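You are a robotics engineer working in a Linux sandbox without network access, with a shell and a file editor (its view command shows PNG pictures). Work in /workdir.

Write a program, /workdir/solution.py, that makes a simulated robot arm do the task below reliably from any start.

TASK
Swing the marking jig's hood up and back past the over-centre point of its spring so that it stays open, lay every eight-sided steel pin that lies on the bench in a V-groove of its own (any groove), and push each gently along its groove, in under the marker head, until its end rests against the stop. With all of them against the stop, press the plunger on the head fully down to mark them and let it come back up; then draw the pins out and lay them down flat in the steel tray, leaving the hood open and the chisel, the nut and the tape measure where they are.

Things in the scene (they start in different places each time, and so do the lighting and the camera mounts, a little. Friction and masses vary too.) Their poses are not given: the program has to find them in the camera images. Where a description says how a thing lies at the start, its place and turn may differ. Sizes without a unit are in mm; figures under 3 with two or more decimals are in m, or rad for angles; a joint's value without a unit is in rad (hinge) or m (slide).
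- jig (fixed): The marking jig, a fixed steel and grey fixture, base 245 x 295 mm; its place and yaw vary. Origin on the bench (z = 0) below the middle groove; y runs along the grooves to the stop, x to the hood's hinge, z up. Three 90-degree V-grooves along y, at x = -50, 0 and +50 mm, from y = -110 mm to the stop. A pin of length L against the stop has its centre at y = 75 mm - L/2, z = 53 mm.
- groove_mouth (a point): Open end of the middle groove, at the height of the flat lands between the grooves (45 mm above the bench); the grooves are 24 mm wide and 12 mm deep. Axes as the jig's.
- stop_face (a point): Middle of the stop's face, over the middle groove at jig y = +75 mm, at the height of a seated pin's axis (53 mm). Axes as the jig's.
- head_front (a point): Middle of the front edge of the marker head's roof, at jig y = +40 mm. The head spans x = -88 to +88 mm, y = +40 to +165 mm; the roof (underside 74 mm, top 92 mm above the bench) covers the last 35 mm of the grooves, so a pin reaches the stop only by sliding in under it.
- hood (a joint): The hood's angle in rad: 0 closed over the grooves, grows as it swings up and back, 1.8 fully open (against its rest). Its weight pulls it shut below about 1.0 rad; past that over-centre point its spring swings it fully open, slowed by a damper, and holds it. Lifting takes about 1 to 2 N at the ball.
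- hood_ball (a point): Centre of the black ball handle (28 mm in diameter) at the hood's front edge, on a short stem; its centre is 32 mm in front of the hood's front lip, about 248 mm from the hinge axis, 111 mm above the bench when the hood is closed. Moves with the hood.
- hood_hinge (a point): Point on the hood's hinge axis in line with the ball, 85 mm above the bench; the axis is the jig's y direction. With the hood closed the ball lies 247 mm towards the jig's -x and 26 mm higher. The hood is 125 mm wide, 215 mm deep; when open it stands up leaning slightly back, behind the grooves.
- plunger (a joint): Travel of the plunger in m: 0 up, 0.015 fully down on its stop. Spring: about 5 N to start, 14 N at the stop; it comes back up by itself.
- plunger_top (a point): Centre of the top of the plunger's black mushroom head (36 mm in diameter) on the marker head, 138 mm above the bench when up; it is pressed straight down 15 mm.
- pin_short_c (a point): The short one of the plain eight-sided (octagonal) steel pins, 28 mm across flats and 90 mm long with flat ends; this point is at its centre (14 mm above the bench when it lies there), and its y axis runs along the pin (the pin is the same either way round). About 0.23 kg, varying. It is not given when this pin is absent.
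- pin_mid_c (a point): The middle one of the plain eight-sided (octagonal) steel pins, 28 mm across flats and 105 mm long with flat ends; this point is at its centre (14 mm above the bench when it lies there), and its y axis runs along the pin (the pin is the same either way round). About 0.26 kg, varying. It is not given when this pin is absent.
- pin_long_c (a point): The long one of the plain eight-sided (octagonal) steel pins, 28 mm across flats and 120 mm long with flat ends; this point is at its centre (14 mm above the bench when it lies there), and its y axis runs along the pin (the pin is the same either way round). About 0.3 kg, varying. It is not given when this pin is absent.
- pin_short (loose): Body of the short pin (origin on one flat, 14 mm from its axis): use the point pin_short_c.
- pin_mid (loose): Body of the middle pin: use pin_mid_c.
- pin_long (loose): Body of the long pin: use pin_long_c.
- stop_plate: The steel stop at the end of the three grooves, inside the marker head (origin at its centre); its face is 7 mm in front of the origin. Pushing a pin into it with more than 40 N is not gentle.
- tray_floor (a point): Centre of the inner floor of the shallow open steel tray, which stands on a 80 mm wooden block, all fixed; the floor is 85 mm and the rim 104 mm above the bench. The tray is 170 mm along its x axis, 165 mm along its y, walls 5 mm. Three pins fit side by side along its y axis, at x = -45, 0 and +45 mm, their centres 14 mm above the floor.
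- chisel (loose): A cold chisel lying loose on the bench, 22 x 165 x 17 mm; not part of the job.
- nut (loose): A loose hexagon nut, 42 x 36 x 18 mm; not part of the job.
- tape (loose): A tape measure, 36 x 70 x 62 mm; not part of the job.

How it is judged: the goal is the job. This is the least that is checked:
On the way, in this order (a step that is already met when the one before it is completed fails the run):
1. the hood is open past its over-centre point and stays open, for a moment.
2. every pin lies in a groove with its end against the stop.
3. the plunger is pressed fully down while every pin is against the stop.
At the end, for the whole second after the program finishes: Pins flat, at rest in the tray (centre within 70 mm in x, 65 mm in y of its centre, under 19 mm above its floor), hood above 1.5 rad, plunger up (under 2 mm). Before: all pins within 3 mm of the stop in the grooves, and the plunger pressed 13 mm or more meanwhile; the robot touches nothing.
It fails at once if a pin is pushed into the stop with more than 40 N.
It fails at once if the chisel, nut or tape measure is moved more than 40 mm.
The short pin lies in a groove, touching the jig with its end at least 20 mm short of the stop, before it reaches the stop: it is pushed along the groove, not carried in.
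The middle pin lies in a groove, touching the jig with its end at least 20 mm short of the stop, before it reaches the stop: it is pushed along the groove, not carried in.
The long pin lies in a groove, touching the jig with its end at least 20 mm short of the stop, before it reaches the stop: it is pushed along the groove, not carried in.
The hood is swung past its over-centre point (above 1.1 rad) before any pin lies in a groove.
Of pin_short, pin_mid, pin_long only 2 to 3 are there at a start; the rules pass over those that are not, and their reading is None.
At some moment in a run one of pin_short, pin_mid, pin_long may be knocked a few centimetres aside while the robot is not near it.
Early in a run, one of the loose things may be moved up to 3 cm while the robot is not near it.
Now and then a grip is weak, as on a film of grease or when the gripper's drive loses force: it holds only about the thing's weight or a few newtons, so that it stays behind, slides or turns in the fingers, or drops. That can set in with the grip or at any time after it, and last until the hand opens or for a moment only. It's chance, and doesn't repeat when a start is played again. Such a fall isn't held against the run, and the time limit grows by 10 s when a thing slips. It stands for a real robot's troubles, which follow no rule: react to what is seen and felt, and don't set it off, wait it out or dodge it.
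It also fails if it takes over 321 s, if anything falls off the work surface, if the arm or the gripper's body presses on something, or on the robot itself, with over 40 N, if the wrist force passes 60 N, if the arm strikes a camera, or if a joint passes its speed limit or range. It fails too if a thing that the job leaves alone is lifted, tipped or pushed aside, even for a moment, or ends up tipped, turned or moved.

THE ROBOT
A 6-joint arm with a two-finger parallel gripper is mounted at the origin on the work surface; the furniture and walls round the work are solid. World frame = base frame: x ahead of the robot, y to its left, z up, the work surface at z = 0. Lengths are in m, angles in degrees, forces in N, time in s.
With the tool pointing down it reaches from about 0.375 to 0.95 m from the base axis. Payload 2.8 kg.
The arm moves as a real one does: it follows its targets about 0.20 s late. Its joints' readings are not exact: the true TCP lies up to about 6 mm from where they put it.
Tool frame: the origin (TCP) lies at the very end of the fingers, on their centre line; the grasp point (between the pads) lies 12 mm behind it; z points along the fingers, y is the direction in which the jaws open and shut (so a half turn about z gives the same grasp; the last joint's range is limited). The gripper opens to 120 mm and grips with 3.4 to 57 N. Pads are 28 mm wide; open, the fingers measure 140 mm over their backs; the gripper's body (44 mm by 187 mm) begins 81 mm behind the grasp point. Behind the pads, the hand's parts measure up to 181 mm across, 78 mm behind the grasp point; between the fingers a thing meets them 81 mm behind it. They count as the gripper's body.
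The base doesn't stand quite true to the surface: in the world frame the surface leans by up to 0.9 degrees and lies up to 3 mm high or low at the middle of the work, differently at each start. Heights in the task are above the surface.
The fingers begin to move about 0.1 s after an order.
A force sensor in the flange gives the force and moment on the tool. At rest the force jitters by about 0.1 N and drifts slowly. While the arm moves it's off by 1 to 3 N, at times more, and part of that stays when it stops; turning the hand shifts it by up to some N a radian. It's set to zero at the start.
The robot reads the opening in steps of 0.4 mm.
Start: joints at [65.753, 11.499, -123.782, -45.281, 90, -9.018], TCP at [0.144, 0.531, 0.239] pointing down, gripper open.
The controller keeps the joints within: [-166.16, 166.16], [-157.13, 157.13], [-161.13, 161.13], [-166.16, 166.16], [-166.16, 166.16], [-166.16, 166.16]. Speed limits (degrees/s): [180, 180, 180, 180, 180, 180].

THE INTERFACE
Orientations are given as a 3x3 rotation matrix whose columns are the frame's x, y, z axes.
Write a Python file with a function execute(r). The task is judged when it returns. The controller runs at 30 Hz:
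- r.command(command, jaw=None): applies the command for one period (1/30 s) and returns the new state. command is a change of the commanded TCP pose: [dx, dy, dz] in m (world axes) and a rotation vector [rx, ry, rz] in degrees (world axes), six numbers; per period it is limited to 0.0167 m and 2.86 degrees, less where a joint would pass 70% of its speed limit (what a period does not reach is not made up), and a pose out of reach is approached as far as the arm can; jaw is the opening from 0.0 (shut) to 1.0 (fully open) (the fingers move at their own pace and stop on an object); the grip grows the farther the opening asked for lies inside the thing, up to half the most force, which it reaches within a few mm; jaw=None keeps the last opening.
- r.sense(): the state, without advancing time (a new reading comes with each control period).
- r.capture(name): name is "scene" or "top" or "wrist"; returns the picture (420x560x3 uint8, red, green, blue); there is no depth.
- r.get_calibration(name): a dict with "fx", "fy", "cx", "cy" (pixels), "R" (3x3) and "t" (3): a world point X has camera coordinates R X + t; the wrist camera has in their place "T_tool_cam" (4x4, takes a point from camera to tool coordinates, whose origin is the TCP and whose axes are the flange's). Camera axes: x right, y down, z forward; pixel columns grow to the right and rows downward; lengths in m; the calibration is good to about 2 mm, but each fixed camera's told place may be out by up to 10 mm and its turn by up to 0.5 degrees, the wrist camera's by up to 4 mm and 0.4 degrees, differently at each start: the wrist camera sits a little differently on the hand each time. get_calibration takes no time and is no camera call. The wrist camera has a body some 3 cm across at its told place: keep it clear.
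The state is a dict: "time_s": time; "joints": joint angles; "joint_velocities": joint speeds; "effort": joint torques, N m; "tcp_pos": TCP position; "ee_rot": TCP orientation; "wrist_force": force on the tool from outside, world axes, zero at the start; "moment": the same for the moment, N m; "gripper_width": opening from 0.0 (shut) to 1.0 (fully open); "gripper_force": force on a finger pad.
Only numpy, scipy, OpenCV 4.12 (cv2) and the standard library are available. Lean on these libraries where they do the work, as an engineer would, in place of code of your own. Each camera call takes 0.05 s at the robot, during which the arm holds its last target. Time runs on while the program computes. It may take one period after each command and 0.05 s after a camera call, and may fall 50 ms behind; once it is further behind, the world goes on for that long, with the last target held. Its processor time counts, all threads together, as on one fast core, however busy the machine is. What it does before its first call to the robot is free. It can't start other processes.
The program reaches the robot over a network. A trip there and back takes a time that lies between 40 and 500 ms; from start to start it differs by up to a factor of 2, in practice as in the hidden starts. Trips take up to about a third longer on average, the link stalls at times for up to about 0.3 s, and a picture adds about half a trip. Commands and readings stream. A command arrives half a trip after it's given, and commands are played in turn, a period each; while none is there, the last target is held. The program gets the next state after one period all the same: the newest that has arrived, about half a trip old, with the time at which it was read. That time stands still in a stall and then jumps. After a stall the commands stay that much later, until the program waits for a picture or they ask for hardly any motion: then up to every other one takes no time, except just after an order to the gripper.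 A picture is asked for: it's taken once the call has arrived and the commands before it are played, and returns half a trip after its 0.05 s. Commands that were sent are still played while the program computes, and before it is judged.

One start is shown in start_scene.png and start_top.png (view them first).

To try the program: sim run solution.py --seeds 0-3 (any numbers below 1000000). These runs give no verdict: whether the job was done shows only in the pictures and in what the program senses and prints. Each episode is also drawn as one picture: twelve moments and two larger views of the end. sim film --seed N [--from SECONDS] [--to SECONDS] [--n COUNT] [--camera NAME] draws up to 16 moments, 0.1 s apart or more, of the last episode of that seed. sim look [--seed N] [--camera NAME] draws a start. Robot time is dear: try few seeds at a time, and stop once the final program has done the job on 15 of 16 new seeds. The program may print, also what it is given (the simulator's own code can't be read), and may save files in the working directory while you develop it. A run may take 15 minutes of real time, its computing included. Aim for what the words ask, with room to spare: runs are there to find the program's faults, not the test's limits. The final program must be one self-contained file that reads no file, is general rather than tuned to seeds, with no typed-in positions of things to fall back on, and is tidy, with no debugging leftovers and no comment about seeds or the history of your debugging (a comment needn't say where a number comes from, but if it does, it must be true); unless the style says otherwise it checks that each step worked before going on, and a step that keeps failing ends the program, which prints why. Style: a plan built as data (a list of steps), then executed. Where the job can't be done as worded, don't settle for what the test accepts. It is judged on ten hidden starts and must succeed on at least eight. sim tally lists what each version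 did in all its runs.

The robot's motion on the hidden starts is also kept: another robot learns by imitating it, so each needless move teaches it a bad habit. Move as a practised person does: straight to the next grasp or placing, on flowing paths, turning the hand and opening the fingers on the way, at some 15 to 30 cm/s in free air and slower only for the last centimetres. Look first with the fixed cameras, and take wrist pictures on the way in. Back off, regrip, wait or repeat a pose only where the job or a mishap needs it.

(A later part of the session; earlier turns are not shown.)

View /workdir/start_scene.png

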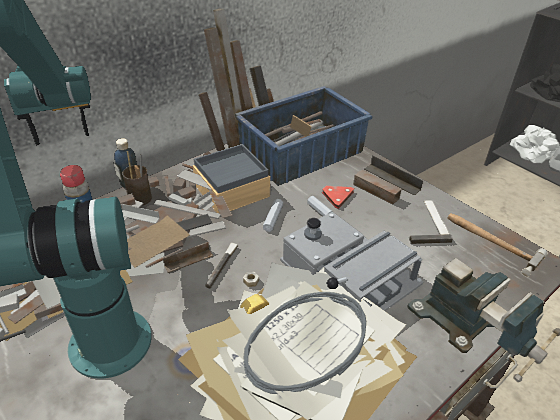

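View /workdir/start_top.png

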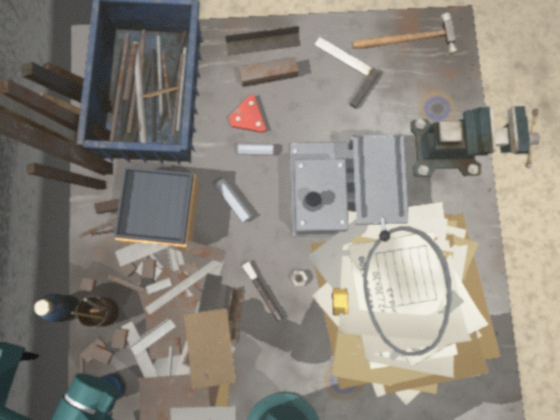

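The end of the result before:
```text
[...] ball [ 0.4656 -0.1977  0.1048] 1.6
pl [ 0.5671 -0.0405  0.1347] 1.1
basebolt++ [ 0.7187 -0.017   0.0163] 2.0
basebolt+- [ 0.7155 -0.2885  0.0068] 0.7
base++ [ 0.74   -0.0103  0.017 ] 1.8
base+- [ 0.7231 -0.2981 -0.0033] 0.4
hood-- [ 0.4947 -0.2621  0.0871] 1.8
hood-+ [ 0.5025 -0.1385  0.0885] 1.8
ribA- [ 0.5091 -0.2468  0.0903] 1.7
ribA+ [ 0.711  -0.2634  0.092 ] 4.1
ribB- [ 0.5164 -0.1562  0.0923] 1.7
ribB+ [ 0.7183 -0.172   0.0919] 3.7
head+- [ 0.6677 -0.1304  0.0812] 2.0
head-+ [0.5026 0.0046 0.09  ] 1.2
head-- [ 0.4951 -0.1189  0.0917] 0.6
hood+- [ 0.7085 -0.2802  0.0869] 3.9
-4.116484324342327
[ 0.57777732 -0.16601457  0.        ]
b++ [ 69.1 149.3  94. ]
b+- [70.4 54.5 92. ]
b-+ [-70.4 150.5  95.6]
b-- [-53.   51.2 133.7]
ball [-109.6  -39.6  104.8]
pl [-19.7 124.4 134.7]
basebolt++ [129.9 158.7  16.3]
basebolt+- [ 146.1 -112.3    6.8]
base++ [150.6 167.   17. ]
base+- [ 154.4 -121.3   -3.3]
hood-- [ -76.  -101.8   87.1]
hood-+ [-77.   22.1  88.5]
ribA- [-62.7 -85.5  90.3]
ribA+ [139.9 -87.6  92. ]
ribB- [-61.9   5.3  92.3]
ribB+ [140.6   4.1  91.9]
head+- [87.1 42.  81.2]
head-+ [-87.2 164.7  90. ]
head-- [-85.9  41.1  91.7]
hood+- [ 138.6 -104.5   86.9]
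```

```bash
cd /workdir; cat dev/xlib.py > dev/x2.py; cat >> dev/x2.py <<'E'
def execute(r):
    a=A(r); yaw=-4.1; o=np.array([0.5778,-0.166,-0.004]); Rj=Ro.from_euler('z',yaw,degrees=True).as_matrix()
    J=lambda x,y,z:o+Rj@np.array([x,y,z])/1000
    a.move([0.42,0.15,0.26],down(20),v=.25)
    a.move(J(-110,-40,170),down(yaw),jaw=0.45); a.pic()
    a.move(J(-110,-40,100),v=.1); a.wait(.3); a.pic(); a.wait(.7,jaw=0.222); print('grip',a.s['gripper_width'],a.s['gripper_force']); a.pic()
    n=90
    for i in range(1,n+1):
        u=i/n;u=u*u*(3-2*u); t=np.arctan2(26,247)+1.25*u
        a.step(J(137-248.4*np.cos(t),-40,85+248.4*np.sin(t)-11),a.R)
        if i%6==0: print(i,a.s['wrist_force'].round(1),a.s['gripper_force'],a.s['gripper_width'])
    a.pic(); a.wait(1.5,jaw=0.5); a.pic(w=0)
    a.move(J(-20,-40,300),down(yaw-45)); a.pic('scene');a.pic('top',0)
    a.move(J(0,-10,200),down(yaw-90),jaw=.33); a.pic()
    a.move(J(0,-10,120),down(yaw-90),jaw=.33); a.pic()
    a.move(J(50,-10,80),down(yaw-90),jaw=.33,v=.06); a.pic();a.pic('scene',0); print(a.s['wrist_force'])
    a.move(J(50,-10,53),v=.03); a.pic(); print(a.s['wrist_force'])
    a.move(J(0,-10,170),jaw=0)
    a.move(J(-20,125,160));a.pic()
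    for i in range(150):
        a.step(a.p-[0,0,0.0003],a.R)
        if i%4==0: print('pl',round(a.p[2]*1000,1),round(a.s['tcp_pos'][2]*1000,1),a.s['wrist_force'].round(1))
        if a.s['wrist_force'][2]>25: break
    for i in range(6): a.wait(.15); print('pl',round(a.p[2]*1000,1),round(a.s['tcp_pos'][2]*1000,1),a.s['wrist_force'].round(1))
    a.move(J(-20,125,180))
    # is the scrap solid?
    a.move([0.415,0.17,0.15],down(0));a.pic()
    for i in range(200):
        a.step(a.p-[0,0,0.0008 if a.p[2]>.015 else .0003],a.R)
        if i%8==0: print('scrap',round(a.p[2]*1000,1),round(a.s['tcp_pos'][2]*1000,1),a.s['wrist_force'].round(1))
        if a.s['wrist_force'][2]>6 or a.p[2]<0.01: break
    a.pic()
    a.dump('x2')
E
sim run dev/x2.py --seeds 7; cd dev; python3 - <<'E'
from util import *
log,pics=pickle.load(open('../data/x2.pkl','rb'))
save('z',grid([p[1] for p in pics],4))
E
```

View /workdir/pics/z.png

```text
seed 7: stopped at 30.26 s: the force at the wrist passed 60 N (30.26 s)
  peaks (forces smoothed over 0.04 s; joint_speed as a share of its limit): {'wrist_N': 60.41, 'joint_speed': 0.42}
  printed:
    grip 0.22425049966688873 19.14217542624101
    6 [-0.3 -1.7  1.1] 19.143886466044933 0.22425049966688873
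    12 [-0.2 -1.4  1.1] 19.14386382093653 0.22425049966688873
    18 [ 7.3 -5.1 -2.7] 19.225418732967228 0.22425049966688873
    24 [11.3 -4.7 -4.7] 19.170333553338423 0.22425049966688873
    30 [13.  -0.9 -4.8] 19.118085441878065 0.22425049966688873
    36 [12.2 -3.1 -7.3] 19.14827805245295 0.22425049966688873
    42 [ 9.6 -4.5 -7.7] 19.18920049443841 0.22425049966688873
    48 [ 4.3 -4.  -5.4] 19.199623150052503 0.22425049966688873
    54 [-6.5 -1.8  2.5] 19.127749898470938 0.22425049966688873
    60 [-11.3   1.7   8.8] 19.146375329000875 0.22425049966688873
    66 [ 3.  -6.  -9.3] 19.250643143750494 0.22425049966688873
    72 [-0.4 -5.5 -2.7] 19.220936307683587 0.22425049966688873
    78 [-1.5 -5.3  0.3] 19.212753057363443 0.22425049966688873
    84 [-2.6 -4.9  1. ] 19.215493735391647 0.22425049966688873
    90 [-0.3 -8.7 -1. ] 19.443888226523995 0.22425049966688873
    [-3.29832041 -1.24688182  0.67638878]
    [-2.67644342 -1.60690895  0.36228269]
    pl 155.7 155.5 [-2.9 -2.1  1.7]
    pl 154.5 155.5 [-2.8 -2.4  1.5]
    pl 153.3 155.6 [-3.  -2.4  0.6]
    pl 152.1 155.9 [-3.2 -2.2  0.4]
    pl 150.9 156.4 [-3.  -2.3  0.2]
    pl 149.7 154.8 [-3.3 -2.  -0.2]
    pl 148.5 152.2 [-2.6 -1.4  1.4]
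    pl 147.3 150.3 [-2.4 -2.3  0.6]
    pl 146.1 148.8 [-2.3 -2.6  0.8]
    pl 144.9 147.5 [-2.3 -1.8  0.2]
    pl 143.7 146.3 [-2.2 -2.5  1. ]
    pl 142.5 145.1 [-2.6 -2.2  0.6]
    pl 141.3 143.8 [-3.1 -1.8  0.8]
    pl 140.1 142.6 [-2.4 -2.7  0.4]
    pl 138.9 141.4 [-3.1 -1.7  0. ]
    pl 137.7 140.2 [-3.2 -2.   0.2]
    pl 136.5 139.1 [-2.8 -2.4  0.7]
    pl 135.3 137.8 [-2.8 -2.5  1.1]
    pl 134.1 136.6 [-2.5 -2.4  0.5]
    pl 132.9 135.8 [-6.6 -1.8  5.7]
    pl 131.7 134.7 [-6.7 -0.8  5.6]
    pl 130.5 133.4 [-6.9 -1.4  6.4]
    pl 129.3 132.2 [-7.2 -1.   7.7]
    pl 128.1 131.1 [-7.9 -0.2  7.4]
    pl 126.9 130.0 [-8.5 -0.5  8.2]
    pl 125.7 128.8 [-9.  -0.4  9.1]
    pl 124.5 127.7 [-9.  -0.7  9.5]
    pl 123.3 126.6 [-9.3 -0.1 10. ]
    pl 122.1 125.4 [-10.6   0.   11.3]
    pl 120.9 124.3 [-10.3  -0.1  11.5]
    pl 119.7 123.2 [-11.4   0.1  12.6]
    pl 118.5 122.0 [-12.6   0.4  12.8]
    pl 117.3 120.9 [-14.3   0.5  16.2]
    pl 116.4 120.8 [-29.6   3.4  37.7]
seed 7 drawn, picture: /workdir/pics/film_28_7.png
1 run
Traceback (most recent call last):
  File "<stdin>", line 2, in <module>
FileNotFoundError: [Errno 2] No such file or directory: '../data/x2.pkl'
```

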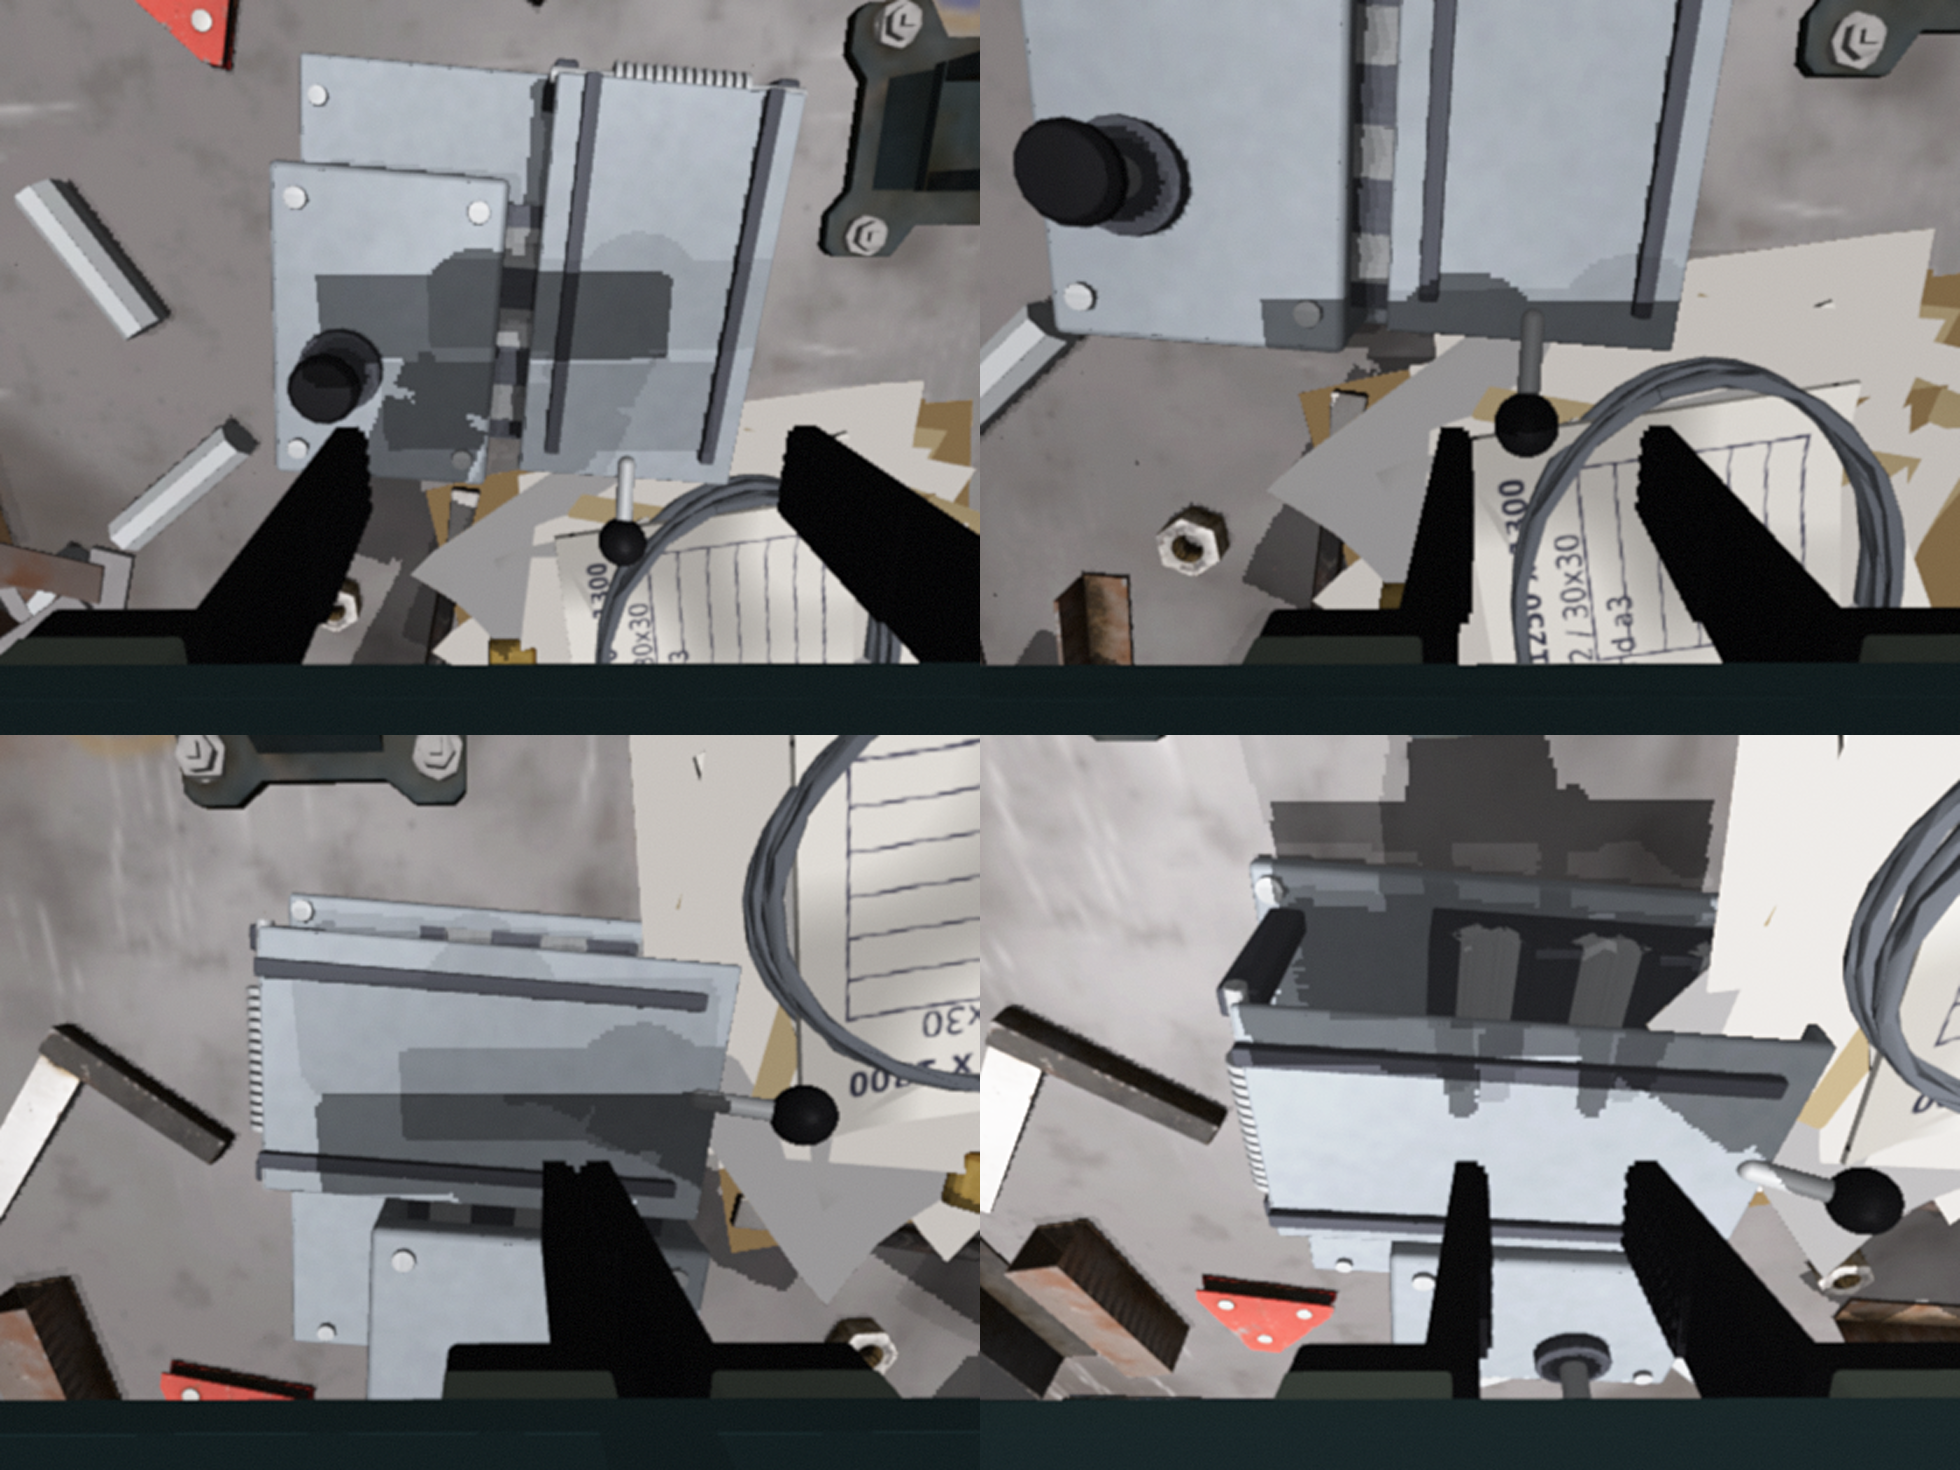

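```bash
cd /workdir/dev; python3 - <<'E'
from util import *
log,pics=pickle.load(open('../data/x1.pkl','rb'))
a=back(pics[6][2],(241,19),.02);b=back(pics[6][2],(293,116),.02);print(a,b,(a+b)/2,np.linalg.norm(a-b),np.degrees(np.arctan2(*(a-b)[1::-1])))
E
```

View /workdir/pics/film_28_7.png

```text
[0.66238849 0.16456679 0.02      ] [0.57355537 0.11451706 0.02      ] [0.61797193 0.13954193 0.02      ] 0.10196223308233088 29.3974731262859
```

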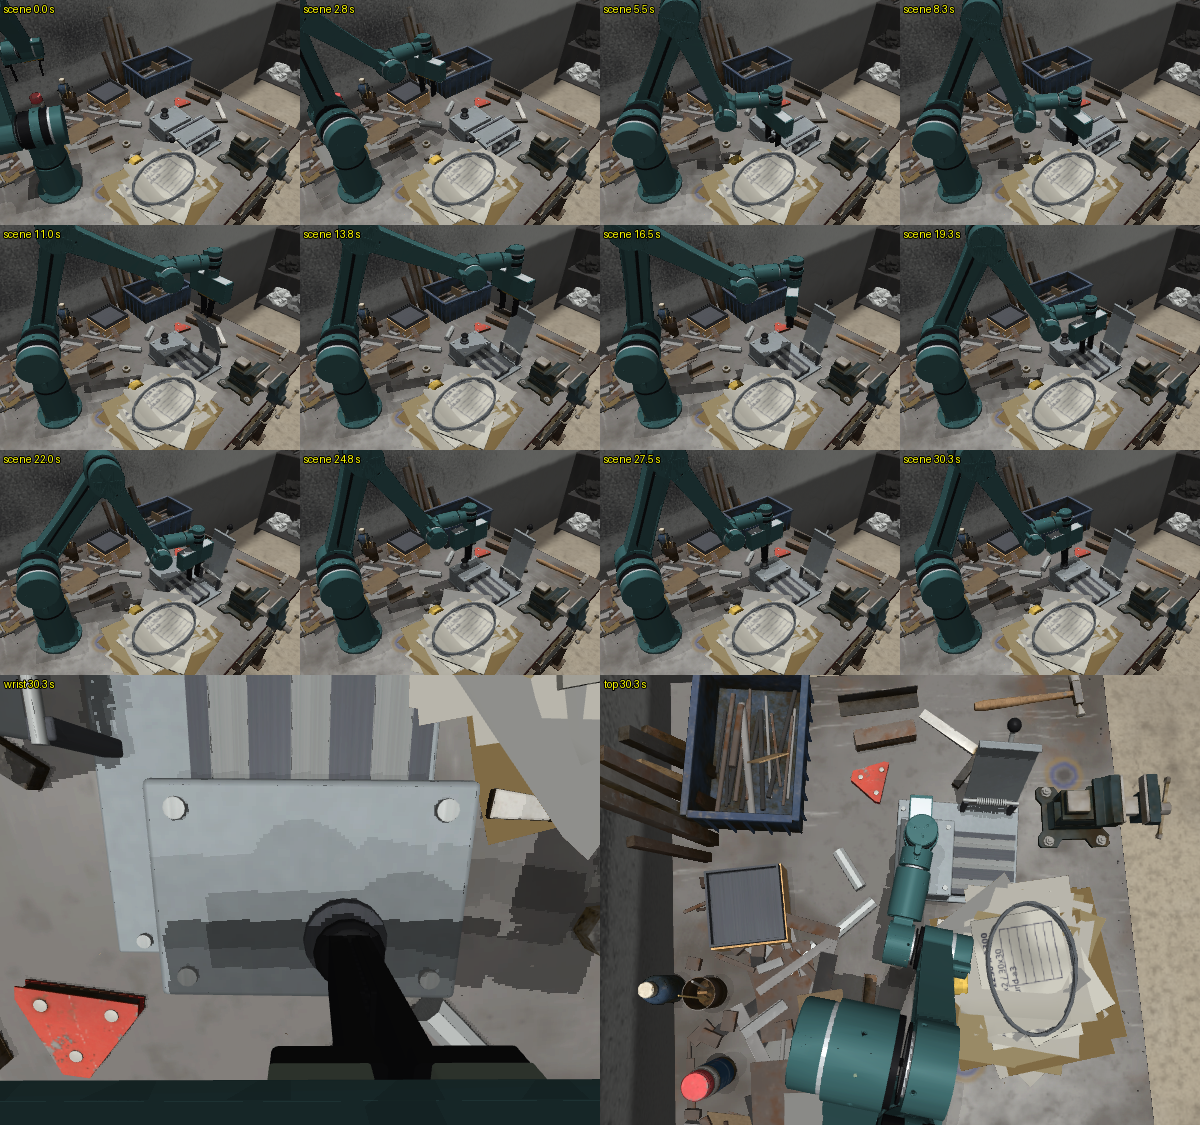

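```bash
cd /workdir; cat dev/xlib.py > dev/x2.py; cat >> dev/x2.py <<'E'
def execute(r):
    a=A(r)
    try: go(a)
    finally: a.dump('x2')
def creep(a,d,v,maxd,lim,tag):
    d=np.array(d,float); p0=a.p.copy(); f0=a.s['wrist_force'].copy()
    for i in range(int(maxd/v*30)):
        a.step(a.p+d*v/30,a.R); f=a.s['wrist_force']-f0
        if i%8==0 or -f@d>3: print(tag,'%.2f %.2f'%((a.p-p0)@d*1e3,(a.s['tcp_pos']-p0)@d*1e3),f.round(1))
        if -f@d>lim: break
    for i in range(4): a.wait(.15); print(tag,'hold %.2f %.2f'%((a.p-p0)@d*1e3,(a.s['tcp_pos']-p0)@d*1e3),(a.s['wrist_force']-f0).round(1),a.s['tcp_pos'].round(4))
def go(a):
    yaw=-4.1; o=np.array([0.5778,-0.166,-0.002]); Rj=Ro.from_euler('z',yaw,degrees=True).as_matrix()
    J=lambda x,y,z:o+Rj@np.array([x,y,z])/1000
    a.move([0.415,0.17,0.15],down(0),v=.25,jaw=0);a.pic()
    a.move([0.415,0.17,0.095]); a.wait(.5)
    creep(a,[0,0,-1],.006,.07,3,'scrap'); a.pic(w=0)
    a.move([0.42,0.12,0.2]);
    a.move(J(-110,-40,170),down(yaw),jaw=0.45); a.pic()
    a.move(J(-110,-40,99),v=.1); a.pic(); 
    for w in (28.5,28,27.7,27.4,27.1): a.wait(.6,jaw=w/120); print('grip',w,a.s['gripper_width']*120,a.s['gripper_force'])
    n=100
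    for i in range(1,n+1):
        u=i/n;u=u*u*(3-2*u); t=np.arctan2(26,247)+1.25*u
        a.step(J(137-248.4*np.cos(t),-40,85+248.4*np.sin(t)-12),a.R)
        if i%10==0: print(i,a.s['wrist_force'].round(1),a.s['gripper_force'])
    a.pic(); a.wait(.8,jaw=0.5); a.pic(w=0)
    a.move([0.618,0.1395,0.12],down(29.4),jaw=.45);a.pic(); a.pic('scene',0);a.pic('top',0)
    a.move([0.618,0.1395,0.06]);a.pic()
    a.move([0.618,0.1395,0.009],v=.05);a.pic(); print('F',a.s['wrist_force'])
    a.wait(.8,jaw=.18); print('grip',a.s['gripper_width']*120,a.s['gripper_force'],a.s['wrist_force']);a.pic(w=0)
    a.move([0.618,0.1395,0.17]); a.pic(); print('F',a.s['wrist_force'])
    a.move(J(0,-30,170),down(yaw-90));a.pic()
    a.move(J(0,-30,110));a.pic()
    a.move(J(0,-30,55),v=.06);a.pic()
    creep(a,[0,0,-1],.003,.012,4,'seat')
    a.wait(.6,jaw=.33); a.pic(w=0)
    z=50
    a.move(J(0,-105,z),v=.1);a.pic(); a.wait(.6,jaw=0);a.pic(w=0)
    a.move(J(0,-52,z),v=.04);a.pic()
    creep(a,Rj[:,1],.003,.02,7,'push');a.pic(w=0)
    a.move(J(0,-55,z));a.move(J(0,-30,110),jaw=.33);a.pic();a.pic('scene',0);a.pic('top',0)
E
sim run dev/x2.py --seeds 7; cd dev; python3 - <<'E'
from util import *
log,pics=pickle.load(open('../data/x2.pkl','rb'))
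save('z',grid([p[1] for p in pics[:12]],3));save('z2',grid([p[1] for p in pics[12:]],3))
E
```

View /workdir/pics/z.png

View /workdir/pics/z2.png

```text
seed 7: ran (62.96 s)
  peaks (forces smoothed over 0.04 s; joint_speed as a share of its limit): {'wrist_N': 15.16, 'joint_speed': 0.44}
  printed:
    scrap 0.20 -0.99 [ 0.1  0.6 -0.1]
    scrap 1.80 0.04 [ 0.3 -0.3  0. ]
    scrap 3.40 1.76 [ 0.5 -0.4  0.3]
    scrap 5.00 3.45 [ 1.3 -0.1 -0.1]
    scrap 6.60 5.05 [0.9 0.4 1. ]
    scrap 8.20 6.64 [ 0.8 -0.1  0.8]
    scrap 9.80 8.24 [0.2 0.  0.3]
    scrap 11.40 9.84 [0.3 0.5 0.3]
    scrap 13.00 11.47 [0.8 0.6 0.8]
    scrap 14.60 13.08 [1.  0.  0.8]
    scrap 16.20 14.65 [0.1 0.1 0.9]
    scrap 17.80 16.29 [0.7 0.  0.9]
    scrap 19.40 17.97 [1.3 0.1 0.5]
    scrap 21.00 19.61 [ 1.  -0.5  0.5]
    scrap 22.60 21.20 [0.6 0.7 0.7]
    scrap 24.20 22.91 [1.4 0.4 0.7]
    scrap 25.80 24.56 [0.7 0.2 0.2]
    scrap 27.40 26.23 [ 0.1 -0.4 -0.5]
    scrap 29.00 27.50 [ 1.  -0.1  0.5]
    scrap 30.60 29.07 [ 0.7 -0.3  0.1]
    scrap 32.20 30.65 [1.2 0.4 0.1]
    scrap 33.80 32.25 [ 0.5 -0.   0.3]
    scrap 35.40 33.87 [0.2 0.3 0.6]
    scrap 37.00 35.44 [ 0.2 -0.1  0.5]
    scrap 38.60 37.06 [1.  0.4 0.7]
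    scrap 40.20 38.64 [0.4 0.2 0.1]
    scrap 41.80 40.25 [0.3 0.3 0.1]
    scrap 43.40 41.79 [0.6 0.3 0.8]
    scrap 45.00 43.46 [ 1.  -0.2 -0.3]
    scrap 46.60 44.99 [ 1.2 -0.6  0.1]
    scrap 48.20 46.50 [ 1.7 -0.7  0.7]
    scrap 49.80 46.89 [ 0.8 -0.1  0.1]
    scrap 51.40 48.42 [ 0.8 -0.6 -0.2]
    scrap 53.00 49.96 [ 0.1 -0.1  0.3]
    scrap 54.60 51.62 [0.8 0.9 0.8]
    scrap 56.20 53.21 [0.4 0.8 0.5]
    scrap 57.80 54.81 [ 0.9 -0.   0.6]
    scrap 59.40 56.34 [0.9 0.1 0.9]
    scrap 61.00 58.01 [0.5 0.2 0.3]
    scrap 62.60 59.60 [ 0.8  0.1 -0.2]
    scrap 64.20 61.21 [ 0.1 -0.2  0.5]
    scrap 65.80 62.80 [ 0.2 -0.4 -0.1]
    scrap 67.40 64.41 [ 0.8 -0.8 -0.1]
    scrap 69.00 65.96 [ 0.8 -0.1  0.3]
    scrap hold 70.00 67.80 [ 0.2 -0.4  0.1] [0.4154 0.1698 0.0272]
    scrap hold 70.00 68.61 [ 0.1 -0.1  0.6] [0.4154 0.1698 0.0264]
    scrap hold 70.00 69.36 [ 0.4 -0.7  0.4] [0.4154 0.1698 0.0256]
    scrap hold 70.00 70.15 [0.3 0.4 0.3] [0.4154 0.1698 0.0248]
    grip 28.5 28.405063291139236 0.0
    grip 28 28.03131245836109 0.2270945068448782
    grip 27.7 27.657561625582943 1.505587287247181
    grip 27.4 27.657561625582943 5.162386894226074
    grip 27.1 27.283810792804793 10.05908489227295
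    10 [-0.2 -1.7  0.3] 10.059217661619186
    20 [ 9.1 -5.9 -2.8] 10.145678222179413
    30 [12.2 -1.5 -5.3] 10.044547319412231
    40 [10.9 -3.5 -5.6] 10.064877569675446
    50 [ 4.8 -3.7 -5.8] 10.10244682431221
    60 [-9.2 -0.6  4.4] 10.04773423075676
    70 [  7.3  -7.5 -11.5] 10.211837142705917
    80 [-1.2 -4.6 -2.7] 10.12454241514206
    90 [-1.6 -5.6  0.8] 10.135063380002975
    100 [ -1.7 -10.1  -0.3] 10.398024916648865
    F [-0.34242173 -1.55891522  0.54563594]
    grip 27.657561625582943 28.48903456935659 [-0.64436001 -1.37608073  0.63631974]
    F [ 0.09481533 -1.73195028 -3.06040263]
    seat 0.10 0.81 [ 0.1  0.4 -0.8]
    seat 0.90 0.56 [ 0.  -0.1 -0.8]
    seat 1.70 1.02 [-0.1 -0.1 -0.3]
    seat 2.50 1.65 [ 1.1 -0.4  0.1]
    seat 3.30 2.57 [0.9 0.3 0.3]
    seat 4.10 3.53 [1.1 0.2 0.4]
    seat 4.90 4.43 [1.3 0.1 1.1]
    seat 5.70 5.31 [1.7 0.3 0.3]
    seat 6.50 6.02 [0.5 0.2 0.7]
    seat 7.30 6.76 [0.6 0.5 0.4]
    seat 8.10 7.45 [0.6 0.4 1.7]
    seat 8.40 7.62 [-0.7  0.6  3.5]
    seat 8.50 7.70 [-2.3  1.1  4.7]
    seat hold 8.50 7.84 [-3.7  2.2  7.7] [ 0.5761 -0.1967  0.0452]
    seat hold 8.50 7.96 [-5.7  2.6 10.8] [ 0.5761 -0.1967  0.045 ]
    seat hold 8.50 7.99 [-6.3  2.9 11.6] [ 0.5762 -0.1967  0.045 ]
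    seat hold 8.50 8.02 [-6.5  2.9 11.5] [ 0.5762 -0.1967  0.045 ]
    push 0.10 -0.35 [-0.5 -0.3  0.1]
    push 0.90 -0.21 [-0.6 -0.4 -0.2]
    push 1.70 0.47 [-0.  -0.1  0.1]
    push 2.50 1.22 [-0.4  0.2  0.7]
    push 3.30 1.94 [-0.2 -0.1  1.5]
    push 4.10 2.98 [-0.1  0.3  0. ]
    push 4.90 3.71 [-0.  -0.2  0.8]
    push 5.70 4.38 [-0.5 -0.1  0.7]
    push 6.50 5.11 [-1.1  0.2  1.5]
    push 7.30 5.97 [-0.3  0.   1.9]
    push 8.10 7.06 [0.6 0.2 0.3]
    push 8.90 7.51 [ 0.7 -0.4  0.4]
    push 9.70 7.56 [ 0.9 -2.5 -0.1]
    push 10.00 7.58 [ 0.3 -3.4 -0.4]
    push 10.10 7.55 [ 0.3 -3.5 -0.5]
    push 10.20 7.55 [ 0.4 -3.9 -0.3]
    push 10.30 7.57 [ 0.7 -4.4 -0.3]
    push 10.40 7.57 [ 0.1 -4.9 -0.1]
    push 10.50 7.58 [ 0.  -4.7 -0.5]
    push 10.60 7.59 [ 0.  -4.8 -0.3]
    push 10.70 7.57 [ 0.5 -5.3  0. ]
    push 10.80 7.58 [ 0.3 -5.5 -0.4]
    push 10.90 7.59 [ 0.2 -5.5 -0.3]
    push 11.00 7.58 [ 0.3 -5.9 -0.4]
    push 11.10 7.57 [ 0.5 -6.2 -0.4]
    push 11.20 7.57 [ 0.4 -6.5 -0.4]
    push 11.30 7.59 [ 0.1 -6.6 -0.6]
    push 11.40 7.59 [ 0.2 -6.7 -0.5]
    push 11.50 7.60 [ 0.4 -7.5 -0.3]
    push hold 11.50 7.60 [ 0.1 -8.1 -0.4] [ 0.5749 -0.2103  0.0479]
    push hold 11.50 7.57 [ 0.1 -8.6 -1. ] [ 0.5749 -0.2103  0.0479]
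    push hold 11.50 7.61 [-0.4 -8.3 -1.3] [ 0.5749 -0.2103  0.0483]
    push hold 11.50 7.59 [-0.7 -8.8 -1.1] [ 0.5749 -0.2103  0.0483]
seed 7 drawn, picture: /workdir/pics/film_29_7.png
1 run
```

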